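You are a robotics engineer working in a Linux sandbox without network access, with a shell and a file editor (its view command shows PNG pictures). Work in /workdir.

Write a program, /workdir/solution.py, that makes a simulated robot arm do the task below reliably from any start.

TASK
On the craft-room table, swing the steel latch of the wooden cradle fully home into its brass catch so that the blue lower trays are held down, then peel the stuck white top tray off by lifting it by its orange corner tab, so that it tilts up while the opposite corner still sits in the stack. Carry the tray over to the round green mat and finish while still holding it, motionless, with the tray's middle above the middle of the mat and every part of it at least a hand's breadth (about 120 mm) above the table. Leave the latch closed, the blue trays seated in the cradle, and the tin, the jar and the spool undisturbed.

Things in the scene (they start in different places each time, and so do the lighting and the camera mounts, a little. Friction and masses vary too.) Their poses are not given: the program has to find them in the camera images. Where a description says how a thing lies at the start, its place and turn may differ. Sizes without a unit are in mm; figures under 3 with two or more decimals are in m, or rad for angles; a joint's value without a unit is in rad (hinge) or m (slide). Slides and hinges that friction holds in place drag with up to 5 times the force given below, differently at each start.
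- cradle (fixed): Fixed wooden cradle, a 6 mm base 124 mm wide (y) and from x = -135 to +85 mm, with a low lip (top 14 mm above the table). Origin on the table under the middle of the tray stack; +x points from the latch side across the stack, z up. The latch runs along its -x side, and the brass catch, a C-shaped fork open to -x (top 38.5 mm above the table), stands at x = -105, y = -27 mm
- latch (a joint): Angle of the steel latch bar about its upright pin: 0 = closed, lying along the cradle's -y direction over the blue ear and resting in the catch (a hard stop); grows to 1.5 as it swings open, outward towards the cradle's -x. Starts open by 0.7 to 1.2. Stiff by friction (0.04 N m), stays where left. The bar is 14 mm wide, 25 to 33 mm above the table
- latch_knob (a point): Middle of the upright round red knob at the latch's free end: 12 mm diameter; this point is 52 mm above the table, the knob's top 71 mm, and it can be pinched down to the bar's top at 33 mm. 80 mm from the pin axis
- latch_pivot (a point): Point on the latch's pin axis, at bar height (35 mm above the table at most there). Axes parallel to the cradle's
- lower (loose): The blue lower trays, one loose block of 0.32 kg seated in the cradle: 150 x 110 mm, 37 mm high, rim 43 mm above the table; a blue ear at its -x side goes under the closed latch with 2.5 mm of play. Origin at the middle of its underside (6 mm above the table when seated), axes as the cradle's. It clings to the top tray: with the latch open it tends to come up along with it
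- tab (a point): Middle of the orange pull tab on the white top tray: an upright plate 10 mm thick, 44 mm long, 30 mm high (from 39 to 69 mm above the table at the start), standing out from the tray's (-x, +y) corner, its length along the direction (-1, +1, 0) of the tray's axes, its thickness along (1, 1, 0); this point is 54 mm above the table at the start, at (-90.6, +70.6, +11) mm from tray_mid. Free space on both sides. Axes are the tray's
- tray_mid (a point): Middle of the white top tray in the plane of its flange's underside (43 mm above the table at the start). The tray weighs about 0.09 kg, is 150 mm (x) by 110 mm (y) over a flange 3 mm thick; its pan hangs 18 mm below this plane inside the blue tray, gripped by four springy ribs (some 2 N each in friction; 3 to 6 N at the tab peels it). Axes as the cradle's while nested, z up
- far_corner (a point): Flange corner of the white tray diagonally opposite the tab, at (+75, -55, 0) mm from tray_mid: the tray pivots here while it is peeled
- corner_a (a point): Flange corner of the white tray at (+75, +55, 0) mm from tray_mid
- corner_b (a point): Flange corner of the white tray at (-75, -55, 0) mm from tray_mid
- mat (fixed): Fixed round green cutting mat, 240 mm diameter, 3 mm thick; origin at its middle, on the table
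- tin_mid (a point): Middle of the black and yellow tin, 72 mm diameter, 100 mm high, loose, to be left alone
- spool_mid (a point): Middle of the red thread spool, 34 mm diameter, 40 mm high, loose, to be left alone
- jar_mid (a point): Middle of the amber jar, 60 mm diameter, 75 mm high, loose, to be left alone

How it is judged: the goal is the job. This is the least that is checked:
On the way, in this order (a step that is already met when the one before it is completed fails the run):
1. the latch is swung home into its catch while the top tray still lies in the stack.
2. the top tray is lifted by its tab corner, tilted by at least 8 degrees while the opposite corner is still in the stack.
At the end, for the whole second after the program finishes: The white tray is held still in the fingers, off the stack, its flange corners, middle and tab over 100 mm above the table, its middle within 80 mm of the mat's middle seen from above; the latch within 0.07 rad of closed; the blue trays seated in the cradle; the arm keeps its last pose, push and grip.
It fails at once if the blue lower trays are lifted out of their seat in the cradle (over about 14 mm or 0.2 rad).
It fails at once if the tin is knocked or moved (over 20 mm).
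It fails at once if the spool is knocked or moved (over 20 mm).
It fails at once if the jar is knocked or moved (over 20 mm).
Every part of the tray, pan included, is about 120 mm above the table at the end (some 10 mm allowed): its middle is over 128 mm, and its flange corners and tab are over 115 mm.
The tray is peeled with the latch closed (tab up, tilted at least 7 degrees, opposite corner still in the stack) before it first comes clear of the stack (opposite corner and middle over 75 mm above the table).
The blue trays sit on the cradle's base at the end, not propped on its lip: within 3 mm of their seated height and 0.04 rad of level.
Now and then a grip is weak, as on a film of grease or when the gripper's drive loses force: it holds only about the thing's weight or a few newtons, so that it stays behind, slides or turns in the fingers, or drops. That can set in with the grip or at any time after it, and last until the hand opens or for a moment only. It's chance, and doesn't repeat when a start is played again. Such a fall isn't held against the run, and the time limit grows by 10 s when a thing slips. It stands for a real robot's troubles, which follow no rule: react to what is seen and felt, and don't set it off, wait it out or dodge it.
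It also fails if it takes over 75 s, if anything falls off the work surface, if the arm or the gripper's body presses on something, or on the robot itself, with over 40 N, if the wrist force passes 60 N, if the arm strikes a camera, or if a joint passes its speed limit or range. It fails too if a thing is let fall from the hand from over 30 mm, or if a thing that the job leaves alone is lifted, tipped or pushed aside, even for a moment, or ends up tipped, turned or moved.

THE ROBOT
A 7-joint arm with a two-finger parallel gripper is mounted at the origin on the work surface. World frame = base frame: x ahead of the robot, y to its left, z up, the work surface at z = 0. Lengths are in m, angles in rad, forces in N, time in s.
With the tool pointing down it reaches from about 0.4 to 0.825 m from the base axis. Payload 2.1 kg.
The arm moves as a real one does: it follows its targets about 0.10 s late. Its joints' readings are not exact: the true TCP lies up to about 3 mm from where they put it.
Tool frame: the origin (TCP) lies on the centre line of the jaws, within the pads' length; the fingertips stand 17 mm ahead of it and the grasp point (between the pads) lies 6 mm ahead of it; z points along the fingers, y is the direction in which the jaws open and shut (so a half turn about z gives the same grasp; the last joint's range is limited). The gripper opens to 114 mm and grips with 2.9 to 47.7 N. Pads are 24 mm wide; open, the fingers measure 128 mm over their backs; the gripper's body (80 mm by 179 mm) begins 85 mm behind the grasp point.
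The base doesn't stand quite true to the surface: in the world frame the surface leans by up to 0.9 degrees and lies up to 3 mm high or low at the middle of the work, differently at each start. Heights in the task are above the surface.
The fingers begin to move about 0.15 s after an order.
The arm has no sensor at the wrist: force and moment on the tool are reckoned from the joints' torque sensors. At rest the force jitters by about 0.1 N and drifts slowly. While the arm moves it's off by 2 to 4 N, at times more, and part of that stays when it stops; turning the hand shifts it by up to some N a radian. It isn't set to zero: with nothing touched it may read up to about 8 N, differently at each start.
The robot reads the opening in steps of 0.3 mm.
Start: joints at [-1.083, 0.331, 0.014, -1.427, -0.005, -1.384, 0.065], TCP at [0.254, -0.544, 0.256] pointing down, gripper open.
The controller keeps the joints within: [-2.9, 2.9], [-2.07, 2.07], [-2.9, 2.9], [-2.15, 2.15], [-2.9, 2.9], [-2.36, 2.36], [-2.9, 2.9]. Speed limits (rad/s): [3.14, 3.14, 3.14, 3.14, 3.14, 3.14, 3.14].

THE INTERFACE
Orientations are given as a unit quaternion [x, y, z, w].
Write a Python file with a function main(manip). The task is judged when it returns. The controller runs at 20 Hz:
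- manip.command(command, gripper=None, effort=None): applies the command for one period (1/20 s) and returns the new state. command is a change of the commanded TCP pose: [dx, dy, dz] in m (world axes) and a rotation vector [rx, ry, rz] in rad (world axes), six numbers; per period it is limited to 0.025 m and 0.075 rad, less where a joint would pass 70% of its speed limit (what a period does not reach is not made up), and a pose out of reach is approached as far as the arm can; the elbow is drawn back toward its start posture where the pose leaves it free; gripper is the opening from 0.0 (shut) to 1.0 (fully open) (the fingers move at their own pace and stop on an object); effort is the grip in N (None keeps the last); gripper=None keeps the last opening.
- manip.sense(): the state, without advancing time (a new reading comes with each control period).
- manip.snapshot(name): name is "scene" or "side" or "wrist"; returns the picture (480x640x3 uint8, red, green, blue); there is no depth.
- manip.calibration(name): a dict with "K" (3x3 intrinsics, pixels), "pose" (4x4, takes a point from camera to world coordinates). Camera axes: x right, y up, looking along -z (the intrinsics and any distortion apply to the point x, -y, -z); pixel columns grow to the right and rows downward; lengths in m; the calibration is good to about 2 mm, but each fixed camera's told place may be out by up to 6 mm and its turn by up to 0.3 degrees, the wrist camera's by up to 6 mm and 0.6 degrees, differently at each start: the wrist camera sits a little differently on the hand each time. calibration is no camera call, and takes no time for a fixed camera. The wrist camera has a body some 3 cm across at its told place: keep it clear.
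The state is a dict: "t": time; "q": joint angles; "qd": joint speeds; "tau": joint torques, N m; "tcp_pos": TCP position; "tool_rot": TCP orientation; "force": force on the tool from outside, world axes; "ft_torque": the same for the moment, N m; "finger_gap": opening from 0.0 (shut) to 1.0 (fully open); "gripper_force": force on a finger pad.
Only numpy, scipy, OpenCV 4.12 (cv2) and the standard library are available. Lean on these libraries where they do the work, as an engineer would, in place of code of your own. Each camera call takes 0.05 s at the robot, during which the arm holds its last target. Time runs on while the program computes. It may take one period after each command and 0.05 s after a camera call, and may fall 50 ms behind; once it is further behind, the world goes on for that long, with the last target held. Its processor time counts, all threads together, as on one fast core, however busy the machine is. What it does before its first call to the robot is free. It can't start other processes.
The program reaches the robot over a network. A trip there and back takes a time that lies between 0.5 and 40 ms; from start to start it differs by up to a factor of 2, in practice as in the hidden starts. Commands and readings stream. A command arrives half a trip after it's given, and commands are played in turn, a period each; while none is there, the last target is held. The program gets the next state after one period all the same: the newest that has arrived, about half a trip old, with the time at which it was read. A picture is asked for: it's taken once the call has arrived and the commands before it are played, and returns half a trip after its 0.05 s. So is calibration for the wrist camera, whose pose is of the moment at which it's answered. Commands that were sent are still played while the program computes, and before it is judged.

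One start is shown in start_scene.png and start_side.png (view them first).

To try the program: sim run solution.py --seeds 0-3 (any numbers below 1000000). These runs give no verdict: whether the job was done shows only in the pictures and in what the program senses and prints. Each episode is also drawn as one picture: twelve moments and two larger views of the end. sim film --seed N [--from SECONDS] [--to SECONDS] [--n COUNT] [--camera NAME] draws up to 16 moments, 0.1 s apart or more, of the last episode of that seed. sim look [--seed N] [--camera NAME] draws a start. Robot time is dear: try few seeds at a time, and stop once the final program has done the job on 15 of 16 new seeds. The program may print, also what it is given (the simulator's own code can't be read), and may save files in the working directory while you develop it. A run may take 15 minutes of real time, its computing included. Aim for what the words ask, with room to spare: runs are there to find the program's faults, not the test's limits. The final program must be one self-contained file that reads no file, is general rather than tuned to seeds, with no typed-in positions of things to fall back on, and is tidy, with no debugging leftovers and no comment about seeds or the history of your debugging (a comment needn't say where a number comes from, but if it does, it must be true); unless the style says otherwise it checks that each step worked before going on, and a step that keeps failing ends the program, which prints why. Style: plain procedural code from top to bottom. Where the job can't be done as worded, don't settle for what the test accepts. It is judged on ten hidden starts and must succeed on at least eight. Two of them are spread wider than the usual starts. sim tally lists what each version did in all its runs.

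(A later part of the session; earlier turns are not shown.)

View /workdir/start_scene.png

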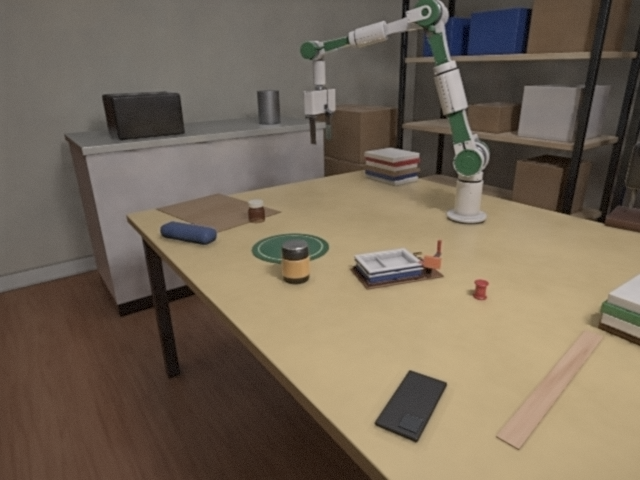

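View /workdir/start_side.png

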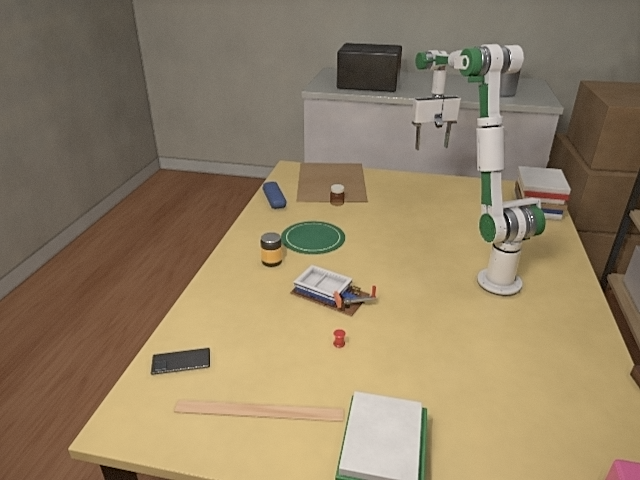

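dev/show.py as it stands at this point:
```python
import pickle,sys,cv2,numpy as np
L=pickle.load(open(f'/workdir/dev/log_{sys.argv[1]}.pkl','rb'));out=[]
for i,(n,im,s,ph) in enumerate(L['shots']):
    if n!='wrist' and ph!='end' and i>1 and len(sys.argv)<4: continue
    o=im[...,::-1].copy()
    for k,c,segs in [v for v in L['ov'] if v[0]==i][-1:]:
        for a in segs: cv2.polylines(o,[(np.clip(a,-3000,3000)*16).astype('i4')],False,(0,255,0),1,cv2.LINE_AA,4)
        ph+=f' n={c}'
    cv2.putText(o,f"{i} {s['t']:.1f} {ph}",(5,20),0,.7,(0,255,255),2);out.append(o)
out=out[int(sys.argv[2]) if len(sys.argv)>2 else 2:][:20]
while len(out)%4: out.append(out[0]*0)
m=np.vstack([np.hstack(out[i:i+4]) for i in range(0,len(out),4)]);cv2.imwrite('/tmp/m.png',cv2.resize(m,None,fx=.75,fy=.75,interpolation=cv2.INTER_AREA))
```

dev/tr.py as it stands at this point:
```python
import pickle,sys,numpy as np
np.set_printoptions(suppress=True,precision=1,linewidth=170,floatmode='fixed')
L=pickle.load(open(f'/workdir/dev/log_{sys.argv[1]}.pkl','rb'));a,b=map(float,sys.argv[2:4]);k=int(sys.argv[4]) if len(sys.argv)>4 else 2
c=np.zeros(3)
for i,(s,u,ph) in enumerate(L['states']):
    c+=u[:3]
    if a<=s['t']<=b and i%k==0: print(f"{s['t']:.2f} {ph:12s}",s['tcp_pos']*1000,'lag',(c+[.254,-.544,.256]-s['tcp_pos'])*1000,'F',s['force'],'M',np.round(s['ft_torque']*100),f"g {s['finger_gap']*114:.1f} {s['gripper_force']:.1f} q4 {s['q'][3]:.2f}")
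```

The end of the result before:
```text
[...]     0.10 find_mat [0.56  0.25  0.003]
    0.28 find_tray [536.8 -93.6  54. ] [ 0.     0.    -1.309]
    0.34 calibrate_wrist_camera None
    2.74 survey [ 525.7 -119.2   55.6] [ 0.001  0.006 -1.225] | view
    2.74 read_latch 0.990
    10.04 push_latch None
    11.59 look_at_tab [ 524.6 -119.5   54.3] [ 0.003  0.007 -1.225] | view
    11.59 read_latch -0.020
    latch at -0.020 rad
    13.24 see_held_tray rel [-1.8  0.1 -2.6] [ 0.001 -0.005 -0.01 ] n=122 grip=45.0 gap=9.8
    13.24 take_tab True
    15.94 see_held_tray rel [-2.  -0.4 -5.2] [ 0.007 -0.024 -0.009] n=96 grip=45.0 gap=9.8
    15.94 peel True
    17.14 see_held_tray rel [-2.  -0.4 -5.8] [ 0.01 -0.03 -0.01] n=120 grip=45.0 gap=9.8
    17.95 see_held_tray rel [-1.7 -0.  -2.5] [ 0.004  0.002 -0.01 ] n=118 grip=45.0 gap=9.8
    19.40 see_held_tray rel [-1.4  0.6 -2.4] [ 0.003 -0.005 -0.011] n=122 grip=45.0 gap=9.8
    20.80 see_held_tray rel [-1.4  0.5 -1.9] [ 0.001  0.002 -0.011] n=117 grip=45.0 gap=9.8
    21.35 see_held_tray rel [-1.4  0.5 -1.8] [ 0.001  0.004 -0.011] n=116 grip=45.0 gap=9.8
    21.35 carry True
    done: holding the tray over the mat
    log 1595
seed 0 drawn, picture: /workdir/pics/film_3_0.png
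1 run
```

```bash
cd /workdir; python3 dev/show.py 1595; python3 dev/tr.py 1595 5 18.5 2
```

View /tmp/m.png

View /workdir/pics/film_3_0.png

```text
5.04 push_latch   [ 416.0 -127.2   68.5] lag [ 0.5 -1.0  0.7] F [ 4.8  0.5 -2.7] M [ 14.0 -73.0   9.0] g 0.6 0.0 q4 -2.06
5.14 push_latch   [ 415.6 -127.9   68.4] lag [ 0.6 -1.6  0.8] F [ 4.5  0.0 -3.7] M [  5.0 -66.0   5.0] g 0.6 0.0 q4 -2.06
5.24 push_latch   [ 415.3 -128.7   68.3] lag [ 0.5 -2.7  0.9] F [ 4.5  1.0 -2.7] M [ 20.0 -67.0   9.0] g 0.6 0.0 q4 -2.06
5.34 push_latch   [ 415.0 -130.3   68.2] lag [ 0.4 -3.7  1.0] F [ 4.1  2.8 -4.0] M [ 53.0 -53.0  16.0] g 0.6 0.0 q4 -2.06
5.44 push_latch   [ 414.6 -132.8   68.2] lag [ 0.3 -4.5  1.0] F [ 4.6  0.2 -3.0] M [  4.0 -69.0   5.0] g 0.6 0.0 q4 -2.06
5.54 push_latch   [ 414.3 -136.1   68.2] lag [ 0.3 -5.2  1.0] F [ 4.4  1.9 -4.5] M [ 36.0 -56.0  11.0] g 0.6 0.0 q4 -2.06
5.64 push_latch   [ 414.2 -140.1   68.2] lag [ 0.2 -5.8  1.0] F [ 3.0  3.1 -4.3] M [ 53.0 -33.0  14.0] g 0.6 0.0 q4 -2.06
5.74 push_latch   [ 413.6 -143.6   68.1] lag [ 0.9 -7.5  1.0] F [ 4.3  5.8 -0.6] M [108.0 -62.0  21.0] g 0.6 1.3 q4 -2.06
5.84 push_latch   [ 413.3 -148.6   68.1] lag [ 1.7 -8.2  1.0] F [ 4.5  6.5 -1.6] M [120.0 -58.0  18.0] g 0.6 1.3 q4 -2.06
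5.94 push_latch   [ 413.4 -153.9   68.0] lag [ 2.6 -8.8  1.0] F [ 3.5  5.0 -2.7] M [ 89.0 -40.0  10.0] g 0.6 1.3 q4 -2.05
6.04 push_latch   [ 413.7 -159.4   67.9] lag [ 3.7 -9.3  1.1] F [ 1.3  6.5 -1.9] M [116.0  -6.0  18.0] g 0.6 1.3 q4 -2.05
6.14 push_latch   [ 414.6 -165.4   67.8] lag [ 4.7 -9.2  1.2] F [ 1.0  6.4 -0.7] M [111.0  -7.0  15.0] g 0.6 1.3 q4 -2.04
6.24 push_latch   [ 416.0 -171.5   67.7] lag [ 5.6 -8.9  1.3] F [-1.7  5.9 -2.5] M [97.0 47.0 16.0] g 0.6 1.3 q4 -2.03
6.34 push_latch   [ 417.8 -177.4   67.5] lag [ 6.4 -8.4  1.4] F [-1.1  7.0 -1.2] M [120.0  36.0  20.0] g 0.6 1.3 q4 -2.02
6.44 push_latch   [ 420.0 -182.9   67.4] lag [ 7.1 -7.7  1.5] F [-3.2  6.1 -1.2] M [99.0 70.0 20.0] g 0.6 1.3 q4 -2.01
6.54 push_latch   [ 422.5 -188.0   67.3] lag [ 7.6 -7.0  1.6] F [-4.6  5.2 -1.0] M [86.0 93.0 20.0] g 0.6 1.3 q4 -2.00
6.64 push_latch   [ 425.0 -192.5   67.2] lag [ 7.9 -6.1  1.6] F [-5.6  5.8 -0.7] M [ 95.0 113.0  26.0] g 0.6 1.3 q4 -2.00
6.74 push_latch   [ 427.6 -196.4   67.1] lag [ 8.0 -5.3  1.7] F [-7.2  5.0 -1.0] M [ 79.0 140.0  28.0] g 0.6 1.3 q4 -1.99
6.84 push_latch   [ 429.9 -199.6   67.1] lag [ 7.9 -4.5  1.7] F [-7.1  4.5 -2.9] M [ 63.0 145.0  27.0] g 0.6 1.3 q4 -1.98
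6.94 push_latch   [ 432.0 -202.2   67.0] lag [ 7.7 -3.8  1.7] F [-7.4  3.9 -0.3] M [ 60.0 141.0  25.0] g 0.6 1.3 q4 -1.97
7.04 push_latch   [ 433.8 -204.2   67.0] lag [ 7.4 -3.1  1.7] F [-7.9  2.9 -1.6] M [ 36.0 153.0  24.0] g 0.6 1.3 q4 -1.97
7.14 push_latch   [ 435.8 -206.3   67.1] lag [ 6.3 -1.9  1.7] F [-8.2  4.9 -1.7] M [ 76.0 156.0  33.0] g 0.6 1.3 q4 -1.96
7.24 push_latch   [ 437.8 -208.0   67.1] lag [ 4.8 -0.6  1.7] F [-6.2  3.9 -5.4] M [ 50.0 133.0  23.0] g 0.6 1.2 q4 -1.96
7.34 push_latch   [ 439.1 -209.0   67.1] lag [3.8 0.1 1.6] F [-7.7  1.5 -5.9] M [ 13.0 156.0  21.0] g 0.6 1.2 q4 -1.96
7.44 push_latch   [ 440.2 -209.4   67.4] lag [2.7 0.5 1.4] F [-7.5  0.9 -6.5] M [ -3.0 151.0  17.0] g 0.6 1.3 q4 -1.95
7.54 push_latch   [ 440.7 -209.5   67.6] lag [2.2 0.7 1.2] F [-6.6  2.0 -6.7] M [ 15.0 139.0  17.0] g 0.6 1.3 q4 -1.95
7.64 push_latch   [ 441.0 -209.6   67.8] lag [1.8 0.8 1.0] F [-6.2  2.3 -7.2] M [ 23.0 133.0  18.0] g 0.6 1.4 q4 -1.95
7.74 push_latch   [ 441.4 -209.8   68.0] lag [2.2 0.6 0.8] F [-6.3  2.9 -7.5] M [ 33.0 134.0  19.0] g 0.6 1.4 q4 -1.95
7.84 push_latch   [ 442.3 -210.3   68.1] lag [2.0 0.8 0.6] F [-6.4  2.6 -6.6] M [ 31.0 135.0  19.0] g 0.6 1.4 q4 -1.95
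7.94 push_latch   [ 443.4 -210.8   68.3] lag [1.7 0.9 0.4] F [-7.1  1.7 -6.7] M [ 10.0 147.0  18.0] g 0.6 1.5 q4 -1.94
8.04 push_latch   [ 444.4 -211.4   68.4] lag [1.3 1.2 0.3] F [-7.0  2.2 -5.8] M [ 25.0 142.0  19.0] g 0.6 1.4 q4 -1.94
8.14 push_latch   [ 445.2 -211.8   68.5] lag [1.3 1.2 0.3] F [-7.5  2.4 -5.5] M [ 29.0 150.0  22.0] g 0.6 1.4 q4 -1.94
8.24 push_latch   [ 446.0 -212.1   68.6] lag [1.2 1.2 0.2] F [-8.8  0.7 -4.4] M [ -2.0 172.0  20.0] g 0.6 1.5 q4 -1.94
8.34 push_latch   [ 446.8 -212.3   68.6] lag [1.1 1.1 0.1] F [-9.4 -0.1 -2.9] M [-13.0 179.0  21.0] g 0.6 1.6 q4 -1.93
8.44 push_latch   [ 447.7 -212.4   68.7] lag [1.0 0.8 0.0] F [-9.9 -0.0 -2.9] M [-15.0 187.0  22.0] g 0.6 1.6 q4 -1.93
8.54 push_latch   [ 448.3 -212.4   68.7] lag [1.1 0.5 0.0] F [-9.4  0.3 -2.3] M [ -9.0 184.0  20.0] g 0.6 1.9 q4 -1.93
8.64 push_latch   [ 448.4 -212.4   68.7] lag [1.7 0.2 0.1] F [-11.0   0.5  -0.7] M [ -6.0 213.0  19.0] g 0.6 2.6 q4 -1.93
8.74 push_latch   [ 448.4 -212.5   68.6] lag [ 2.4 -0.1  0.1] F [-11.9   1.2   0.4] M [  7.0 230.0  20.0] g 0.6 3.1 q4 -1.93
8.84 push_latch   [ 448.4 -212.5   68.6] lag [ 3.1 -0.4  0.1] F [-12.7   1.9   1.5] M [ 20.0 248.0  20.0] g 0.6 3.6 q4 -1.92
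8.94 push_latch   [ 448.5 -212.5   68.6] lag [ 2.8 -0.3  0.1] F [-13.3   2.2   2.3] M [ 27.0 262.0  20.0] g 0.6 4.0 q4 -1.92
9.04 push_latch   [ 448.5 -212.5   68.6] lag [1.6 0.3 0.1] F [-13.2   1.8   1.5] M [ 16.0 257.0  20.0] g 0.6 3.7 q4 -1.92
9.14 push_latch   [ 448.5 -212.5   68.7] lag [-0.4  1.4  0.1] F [-12.9   1.3   0.6] M [  7.0 251.0  20.0] g 0.6 3.5 q4 -1.92
9.24 push_latch   [ 448.4 -212.4   68.7] lag [-2.4  2.5  0.1] F [-11.3  -0.0  -0.2] M [-16.0 216.0  21.0] g 0.6 2.4 q4 -1.93
9.34 push_latch   [ 448.6 -211.4   68.6] lag [-3.8  2.1  0.2] F [-6.8 -0.2 -2.7] M [-13.0 133.0  11.0] g 0.6 1.1 q4 -1.93
9.44 push_latch   [ 450.8 -206.3   68.5] lag [-6.3 -2.9  0.3] F [-7.0 -0.8 -3.6] M [-18.0 126.0  24.0] g 0.6 0.0 q4 -1.93
9.54 push_latch   [ 453.1 -203.2   68.5] lag [-8.6 -5.9  2.0] F [-3.8  0.0 -4.5] M [-13.0  87.0  18.0] g 0.6 0.0 q4 -1.93
9.64 push_latch   [ 448.7 -205.5   71.0] lag [-4.2 -3.7  8.3] F [-3.1 -0.1 -4.2] M [-10.0  73.0  15.0] g 0.6 0.0 q4 -1.93
9.74 push_latch   [ 443.0 -205.7   79.1] lag [ 1.5 -3.5 14.6] F [-3.6  1.7 -5.4] M [12.0 72.0 18.0] g 0.6 0.0 q4 -1.93
9.84 push_latch   [ 443.3 -206.9   93.8] lag [ 1.2 -2.3 14.4] F [-4.0  1.9 -3.6] M [20.0 79.0 20.0] g 0.6 0.0 q4 -1.92
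9.94 push_latch   [ 445.2 -207.5  107.9] lag [-0.8 -1.7  9.1] F [-4.4  0.8 -4.1] M [-4.0 88.0 17.0] g 0.6 0.0 q4 -1.90
10.04 push_latch   [ 445.4 -207.5  116.1] lag [-0.9 -1.6  2.7] F [-5.7  2.4 -5.0] M [ 21.0 114.0  28.0] g 0.6 0.0 q4 -1.89
10.14 look_at_tab  [ 444.7 -208.0  117.9] lag [ 0.3 -0.6  0.8] F [-3.4  3.5 -4.1] M [45.0 69.0 23.0] g 0.6 0.0 q4 -1.89
10.24 look_at_tab  [ 445.1 -207.7  118.4] lag [ 3.0  2.5 -0.1] F [-3.7  2.2 -4.4] M [23.0 74.0 20.0] g 3.4 0.0 q4 -1.89
10.34 look_at_tab  [ 447.8 -206.1  119.1] lag [ 7.1  8.3 -1.7] F [-5.6  0.7 -3.8] M [  4.0 107.0  22.0] g 15.2 0.0 q4 -1.88
10.44 look_at_tab  [ 453.7 -198.7  118.6] lag [11.6 12.1 -2.4] F [-5.0  1.6 -4.0] M [15.0 95.0 21.0] g 28.4 0.0 q4 -1.88
10.54 look_at_tab  [ 464.2 -185.8  117.3] lag [13.9 13.1 -2.6] F [-3.5  0.7 -2.9] M [ 7.0 77.0 14.0] g 33.3 0.0 q4 -1.86
10.64 look_at_tab  [ 477.6 -172.0  115.8] lag [14.3 14.2 -2.8] F [-1.4 -0.7 -3.5] M [-12.0  37.0   3.0] g 33.9 0.0 q4 -1.85
10.74 look_at_tab  [ 492.3 -157.3  114.1] lag [12.4 13.5 -2.7] F [-1.4  2.5 -4.1] M [42.0 44.0 15.0] g 33.9 0.0 q4 -1.83
10.84 look_at_tab  [ 506.1 -141.9  112.5] lag [ 8.9  9.2 -2.4] F [-0.3  3.1 -2.7] M [45.0 19.0 11.0] g 33.9 0.0 q4 -1.81
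10.94 look_at_tab  [ 516.0 -131.0  111.3] lag [ 5.8  5.8 -2.0] F [ 0.5  1.5 -4.9] M [24.0 18.0  6.0] g 33.9 0.0 q4 -1.79
11.04 look_at_tab  [ 522.4 -123.9  110.4] lag [ 2.5  2.0 -1.6] F [ 1.0  0.6 -3.2] M [7.0 1.0 0.0] g 33.9 0.0 q4 -1.78
11.14 look_at_tab  [ 525.2 -120.8  110.1] lag [ 0.3 -0.5 -1.3] F [-0.4  0.6 -3.5] M [ 8.0 22.0  2.0] g 33.9 0.0 q4 -1.77
11.24 look_at_tab  [ 525.5 -120.7  109.6] lag [-0.0 -0.6 -0.8] F [-0.2  0.3 -4.9] M [ 4.0 28.0  1.0] g 33.9 0.0 q4 -1.77
11.34 look_at_tab  [ 525.4 -120.7  109.2] lag [ 0.1 -0.7 -0.4] F [-0.7  1.1 -4.9] M [14.0 35.0  5.0] g 33.9 0.0 q4 -1.77
11.44 look_at_tab  [ 525.3 -120.7  108.9] lag [ 0.2 -0.6 -0.1] F [-0.2  1.1 -4.7] M [18.0 26.0  5.0] g 33.9 0.0 q4 -1.77
11.54 look_at_tab  [ 525.2 -121.2  108.7] lag [ 0.3 -0.1  0.1] F [ 0.5  1.8 -4.3] M [31.0 11.0  9.0] g 33.9 0.0 q4 -1.77
11.69 take_tab     [ 525.3 -121.2  108.5] lag [ 0.2 -0.1 -0.3] F [ 0.5  1.9 -3.9] M [31.0  8.0  8.0] g 33.9 0.0 q4 -1.77
11.79 take_tab     [ 525.6 -121.2  107.9] lag [-0.1 -0.2 -3.0] F [ 1.5  2.0 -4.1] M [33.0 -5.0  9.0] g 33.9 0.0 q4 -1.77
11.89 take_tab     [ 527.8 -121.6  105.2] lag [-2.3  0.2 -7.1] F [ 3.7  1.6 -2.8] M [ 31.0 -39.0   7.0] g 33.9 0.0 q4 -1.77
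11.99 take_tab     [ 527.2 -121.7   97.6] lag [-1.7  0.3 -9.2] F [ 2.6  1.6 -3.1] M [ 26.0 -27.0   6.0] g 33.9 0.0 q4 -1.78
12.09 take_tab     [ 526.4 -121.5   87.2] lag [-0.9  0.1 -9.5] F [ 2.5  2.3 -1.5] M [ 37.0 -32.0   9.0] g 33.9 0.0 q4 -1.79
12.19 take_tab     [ 525.8 -121.4   76.4] lag [-0.3 -0.1 -8.2] F [ 2.7  2.1 -3.8] M [ 36.0 -28.0   9.0] g 33.9 0.0 q4 -1.80
12.29 take_tab     [ 525.5 -121.3   66.9] lag [ 0.1 -0.2 -5.6] F [ 1.3  3.3 -2.4] M [ 55.0 -13.0  14.0] g 33.9 0.0 q4 -1.81
12.39 take_tab     [ 525.3 -121.3   60.5] lag [ 0.3 -0.2 -2.5] F [ 0.7  1.8 -2.0] M [28.0 -3.0  8.0] g 33.9 0.0 q4 -1.82
12.49 take_tab     [ 525.3 -121.3   57.5] lag [ 0.3 -0.3 -0.1] F [ 3.6  2.3 -2.2] M [ 36.0 -52.0   8.0] g 33.9 0.0 q4 -1.82
12.59 take_tab     [ 525.5 -121.2   57.0] lag [ 0.1 -0.3  0.4] F [ 3.3  2.7 -2.3] M [ 44.0 -47.0  11.0] g 33.9 0.0 q4 -1.82
12.69 take_tab     [ 525.6 -121.2   57.0] lag [ 0.0 -0.3  0.4] F [ 3.2  2.5 -2.4] M [ 42.0 -44.0  10.0] g 33.9 0.0 q4 -1.82
12.79 take_tab     [ 525.5 -121.1   56.9] lag [ 0.1 -0.4  0.5] F [ 3.7  3.0 -2.5] M [ 47.0 -50.0  11.0] g 33.9 0.0 q4 -1.82
12.89 take_tab     [ 525.5 -121.0   56.8] lag [ 0.1 -0.5  0.6] F [ 3.6  2.5 -2.2] M [ 41.0 -51.0  10.0] g 25.6 0.0 q4 -1.82
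12.99 take_tab     [ 525.4 -121.1   56.8] lag [ 0.2 -0.4  0.6] F [ 3.7  2.1 -2.1] M [ 36.0 -52.0   9.0] g 12.6 0.0 q4 -1.82
13.09 take_tab     [ 525.4 -121.0   56.7] lag [ 0.2 -0.5  0.7] F [ 3.2  1.8 -2.6] M [ 23.0 -57.0   4.0] g 9.8 45.0 q4 -1.82
13.19 take_tab     [ 525.4 -121.0   56.7] lag [ 0.2 -0.5  0.7] F [ 3.3  1.8 -2.2] M [ 24.0 -56.0   5.0] g 9.8 45.0 q4 -1.82
13.34 peel         [ 525.6 -121.0   56.7] lag [ 0.1 -0.5  0.7] F [ 2.3  1.3 -2.1] M [ 15.0 -41.0   5.0] g 9.8 45.0 q4 -1.82
13.44 peel         [ 525.6 -121.0   56.7] lag [ 0.0 -0.5  1.0] F [ 1.8  1.8 -1.8] M [ 24.0 -34.0   9.0] g 9.8 45.0 q4 -1.82
13.54 peel         [ 525.6 -121.0   56.7] lag [ 0.0 -0.6  1.7] F [ 2.6  2.2 -1.3] M [ 26.0 -53.0  12.0] g 9.8 45.0 q4 -1.82
13.64 peel         [ 525.1 -121.2   56.9] lag [ 0.5 -0.5  2.7] F [ 3.8 -0.1 -3.0] M [-21.0 -81.0  11.0] g 9.8 45.0 q4 -1.82
13.74 peel         [ 524.4 -121.4   58.1] lag [ 1.3 -0.4  3.3] F [ 4.9  1.3 -3.7] M [-14.0 -91.0  19.0] g 9.8 44.9 q4 -1.82
13.84 peel         [ 524.6 -121.5   60.3] lag [ 1.2 -0.5  3.7] F [ 3.2  1.9 -3.9] M [ -0.0 -59.0  24.0] g 9.8 44.9 q4 -1.81
13.94 peel         [ 524.8 -121.7   63.2] lag [ 1.2 -0.7  3.9] F [ 0.4  2.6 -5.2] M [16.0 -4.0 27.0] g 9.8 44.9 q4 -1.80
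14.04 peel         [ 524.9 -121.9   66.7] lag [ 1.2 -0.9  4.1] F [ 2.4  3.2 -5.7] M [ 32.0 -34.0  23.0] g 9.8 45.0 q4 -1.79
14.14 peel         [ 524.9 -122.4   71.1] lag [ 1.4 -1.0  4.0] F [ 2.5  3.2 -6.9] M [ 46.0 -25.0  19.0] g 9.8 45.0 q4 -1.78
14.24 peel         [ 525.1 -123.1   75.6] lag [ 1.5 -1.0  4.0] F [ 1.2  1.9 -4.4] M [28.0  2.0 12.0] g 9.8 45.0 q4 -1.76
14.34 peel         [ 524.0 -122.8   80.6] lag [ 2.9 -2.2  4.0] F [ 1.8  2.7 -4.6] M [ 26.0 -27.0   5.0] g 9.8 45.0 q4 -1.74
14.44 peel         [ 525.1 -123.7   85.4] lag [ 2.2 -2.4  4.3] F [ 2.1  2.5 -4.9] M [ 23.0 -23.0   1.0] g 9.8 45.0 q4 -1.73
14.54 peel         [ 525.5 -124.7   90.4] lag [ 2.3 -2.5  4.4] F [-0.1  3.0 -4.6] M [30.0 14.0  8.0] g 9.8 45.0 q4 -1.71
14.64 peel         [ 526.1 -126.0   95.6] lag [ 2.1 -2.6  4.3] F [ 1.8  2.7 -5.3] M [ 21.0 -18.0  -1.0] g 9.8 45.0 q4 -1.69
14.74 peel         [ 526.8 -127.5  100.5] lag [ 2.0 -2.4  4.2] F [ 1.4  3.1 -3.9] M [ 29.0 -16.0   1.0] g 9.8 45.0 q4 -1.67
14.84 peel         [ 527.4 -129.3  105.2] lag [ 1.8 -2.0  4.0] F [ 1.1  3.1 -3.2] M [ 29.0 -13.0   1.0] g 9.8 45.0 q4 -1.65
14.94 peel         [ 528.7 -131.2  109.3] lag [ 1.0 -1.4  3.9] F [ 1.7  3.4 -4.2] M [ 35.0 -14.0  -3.0] g 9.8 45.0 q4 -1.63
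15.04 peel         [ 529.0 -133.0  113.1] lag [ 1.2 -0.9  3.7] F [ 0.2  2.5 -2.9] M [19.0  4.0 -2.0] g 9.8 45.0 q4 -1.61
15.14 peel         [ 529.8 -134.5  116.4] lag [ 0.7 -0.5  3.3] F [-1.2  2.4 -3.0] M [14.0 28.0  4.0] g 9.8 45.0 q4 -1.60
15.24 peel         [ 530.6 -135.9  119.1] lag [0.3 0.1 2.9] F [ 1.6  2.4 -2.8] M [ 16.0 -19.0  -6.0] g 9.8 45.0 q4 -1.59
15.34 peel         [ 530.7 -137.3  121.3] lag [0.4 0.8 2.3] F [ 1.7  2.3 -4.0] M [  6.0 -24.0  -7.0] g 9.8 45.0 q4 -1.58
15.44 peel         [ 531.0 -138.0  123.1] lag [0.3 1.1 1.7] F [ 1.3  1.7 -4.3] M [ -7.0 -16.0  -3.0] g 9.8 45.0 q4 -1.57
15.54 peel         [ 531.2 -137.8  124.2] lag [0.2 0.6 1.2] F [ 1.0  0.8 -4.1] M [-21.0 -12.0  -3.0] g 9.8 45.0 q4 -1.57
15.64 peel         [ 531.3 -137.5  124.9] lag [0.1 0.2 0.8] F [ 3.4  1.4 -4.3] M [-14.0 -52.0 -16.0] g 9.8 45.0 q4 -1.56
15.74 peel         [ 531.3 -137.4  125.2] lag [0.1 0.0 0.5] F [ 3.7  1.8 -3.7] M [ -6.0 -57.0 -17.0] g 9.8 45.0 q4 -1.56
15.84 peel         [ 531.4 -137.3  125.2] lag [ 0.0 -0.1  0.5] F [ 2.9  1.9 -3.9] M [ -9.0 -45.0 -14.0] g 9.8 45.0 q4 -1.56
15.99 carry        [ 531.5 -137.2  125.2] lag [-0.1 -0.1  0.5] F [ 2.6  2.5 -3.6] M [  1.0 -42.0 -11.0] g 9.8 45.0 q4 -1.56
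16.09 carry        [ 531.5 -137.1  125.3] lag [-0.1 -0.2  1.5] F [ 2.7  2.7 -3.4] M [  4.0 -43.0 -10.0] g 9.8 45.0 q4 -1.56
16.19 carry        [ 531.1 -136.9  125.6] lag [ 0.3 -0.4  4.3] F [ 3.6  1.9 -3.7] M [-12.0 -58.0 -15.0] g 9.8 45.0 q4 -1.56
16.29 carry        [ 530.5 -136.4  127.8] lag [ 0.9 -1.0  7.3] F [ 1.7  2.1 -3.6] M [  4.0 -27.0  -4.0] g 9.8 45.0 q4 -1.56
16.39 carry        [ 530.7 -136.5  133.7] lag [ 0.7 -0.8  8.3] F [ 1.3  1.5 -4.1] M [ -9.0 -19.0  -4.0] g 9.8 45.0 q4 -1.55
16.49 carry        [ 531.0 -136.7  141.5] lag [ 0.4 -0.6  8.0] F [ 3.1  2.6 -4.9] M [  2.0 -45.0 -12.0] g 9.8 45.0 q4 -1.55
16.59 carry        [ 531.2 -136.9  149.4] lag [ 0.2 -0.4  6.9] F [ 1.7  2.5 -3.6] M [ 11.0 -27.0  -4.0] g 9.8 45.0 q4 -1.54
16.69 carry        [ 531.3 -137.0  156.4] lag [ 0.1 -0.4  5.2] F [ 0.5  2.2 -4.0] M [-2.0 -7.0  1.0] g 9.8 45.0 q4 -1.53
16.79 carry        [ 531.3 -137.0  161.5] lag [ 0.1 -0.3  3.1] F [ 2.4  1.7 -5.6] M [-14.0 -31.0  -9.0] g 9.8 45.0 q4 -1.53
16.89 carry        [ 531.3 -137.0  164.3] lag [ 0.1 -0.3  1.4] F [ 3.5  0.9 -3.0] M [-12.0 -55.0 -17.0] g 9.8 45.0 q4 -1.52
16.99 carry        [ 531.2 -137.0  165.2] lag [ 0.2 -0.3  0.6] F [ 3.1  0.2 -3.7] M [-30.0 -49.0 -18.0] g 9.8 45.0 q4 -1.52
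17.09 carry        [ 531.2 -137.0  165.2] lag [ 0.2 -0.3  0.5] F [ 3.0  0.6 -3.1] M [-20.0 -49.0 -16.0] g 9.8 45.0 q4 -1.52
17.24 carry        [ 531.2 -137.2  165.4] lag [0.1 0.2 0.7] F [ 2.6  0.5 -3.7] M [-25.0 -39.0 -14.0] g 9.8 45.0 q4 -1.52
17.34 carry        [ 531.9 -140.7  166.7] lag [-1.2  5.6  1.5] F [ 2.9  1.2 -3.9] M [ -5.0 -38.0  -9.0] g 9.8 45.0 q4 -1.53
17.44 carry        [ 529.6 -141.9  168.9] lag [-0.0  9.9  2.9] F [ 1.4 -0.8 -4.1] M [-29.0 -17.0  -5.0] g 9.8 45.0 q4 -1.56
17.54 carry        [ 529.8 -135.3  173.1] lag [-1.3  6.3  2.1] F [ 1.6  1.0 -5.3] M [ -1.0 -10.0  -3.0] g 9.8 45.0 q4 -1.60
17.64 carry        [ 530.6 -123.4  177.2] lag [-2.7 -3.7  0.1] F [ 2.4  1.6 -5.8] M [  1.0 -15.0  -7.0] g 9.8 45.0 q4 -1.64
17.74 carry        [ 529.4 -121.8  179.5] lag [-1.7 -4.9 -1.8] F [ 0.3  3.2 -4.3] M [52.0 12.0 12.0] g 9.8 45.0 q4 -1.67
17.84 carry        [ 527.8 -123.3  179.1] lag [-0.1 -3.5 -1.4] F [ 1.9  4.2 -4.4] M [ 72.0 -13.0  16.0] g 9.8 45.0 q4 -1.68
18.00 carry        [ 527.6 -126.2  178.4] lag [ 0.1 -0.5 -0.7] F [ 3.1  3.2 -3.4] M [ 58.0 -38.0  11.0] g 9.8 45.0 q4 -1.68
18.10 carry        [ 527.4 -126.3  178.0] lag [-0.6  2.0 -0.3] F [ 3.6  2.7 -2.9] M [ 54.0 -49.0  10.0] g 9.8 45.0 q4 -1.68
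18.20 carry        [ 526.8 -125.1  176.7] lag [-3.0  8.2  0.8] F [ 1.9  1.3 -5.0] M [ 27.0 -12.0   4.0] g 9.8 45.0 q4 -1.68
18.30 carry        [ 522.0 -120.0  176.5] lag [-3.5 16.6  0.8] F [ 4.3 -0.7 -3.8] M [ -2.0 -54.0  -4.0] g 9.8 45.0 q4 -1.70
18.40 carry        [ 516.3 -106.5  176.4] lag [-5.5 22.3  0.5] F [ 2.1 -0.1 -4.9] M [  1.0 -12.0  -1.0] g 9.8 45.0 q4 -1.72
18.50 carry        [509.3 -85.2 176.1] lag [-7.7 24.3  0.4] F [-0.8  0.1 -3.6] M [11.0 28.0  4.0] g 9.8 45.0 q4 -1.76
```

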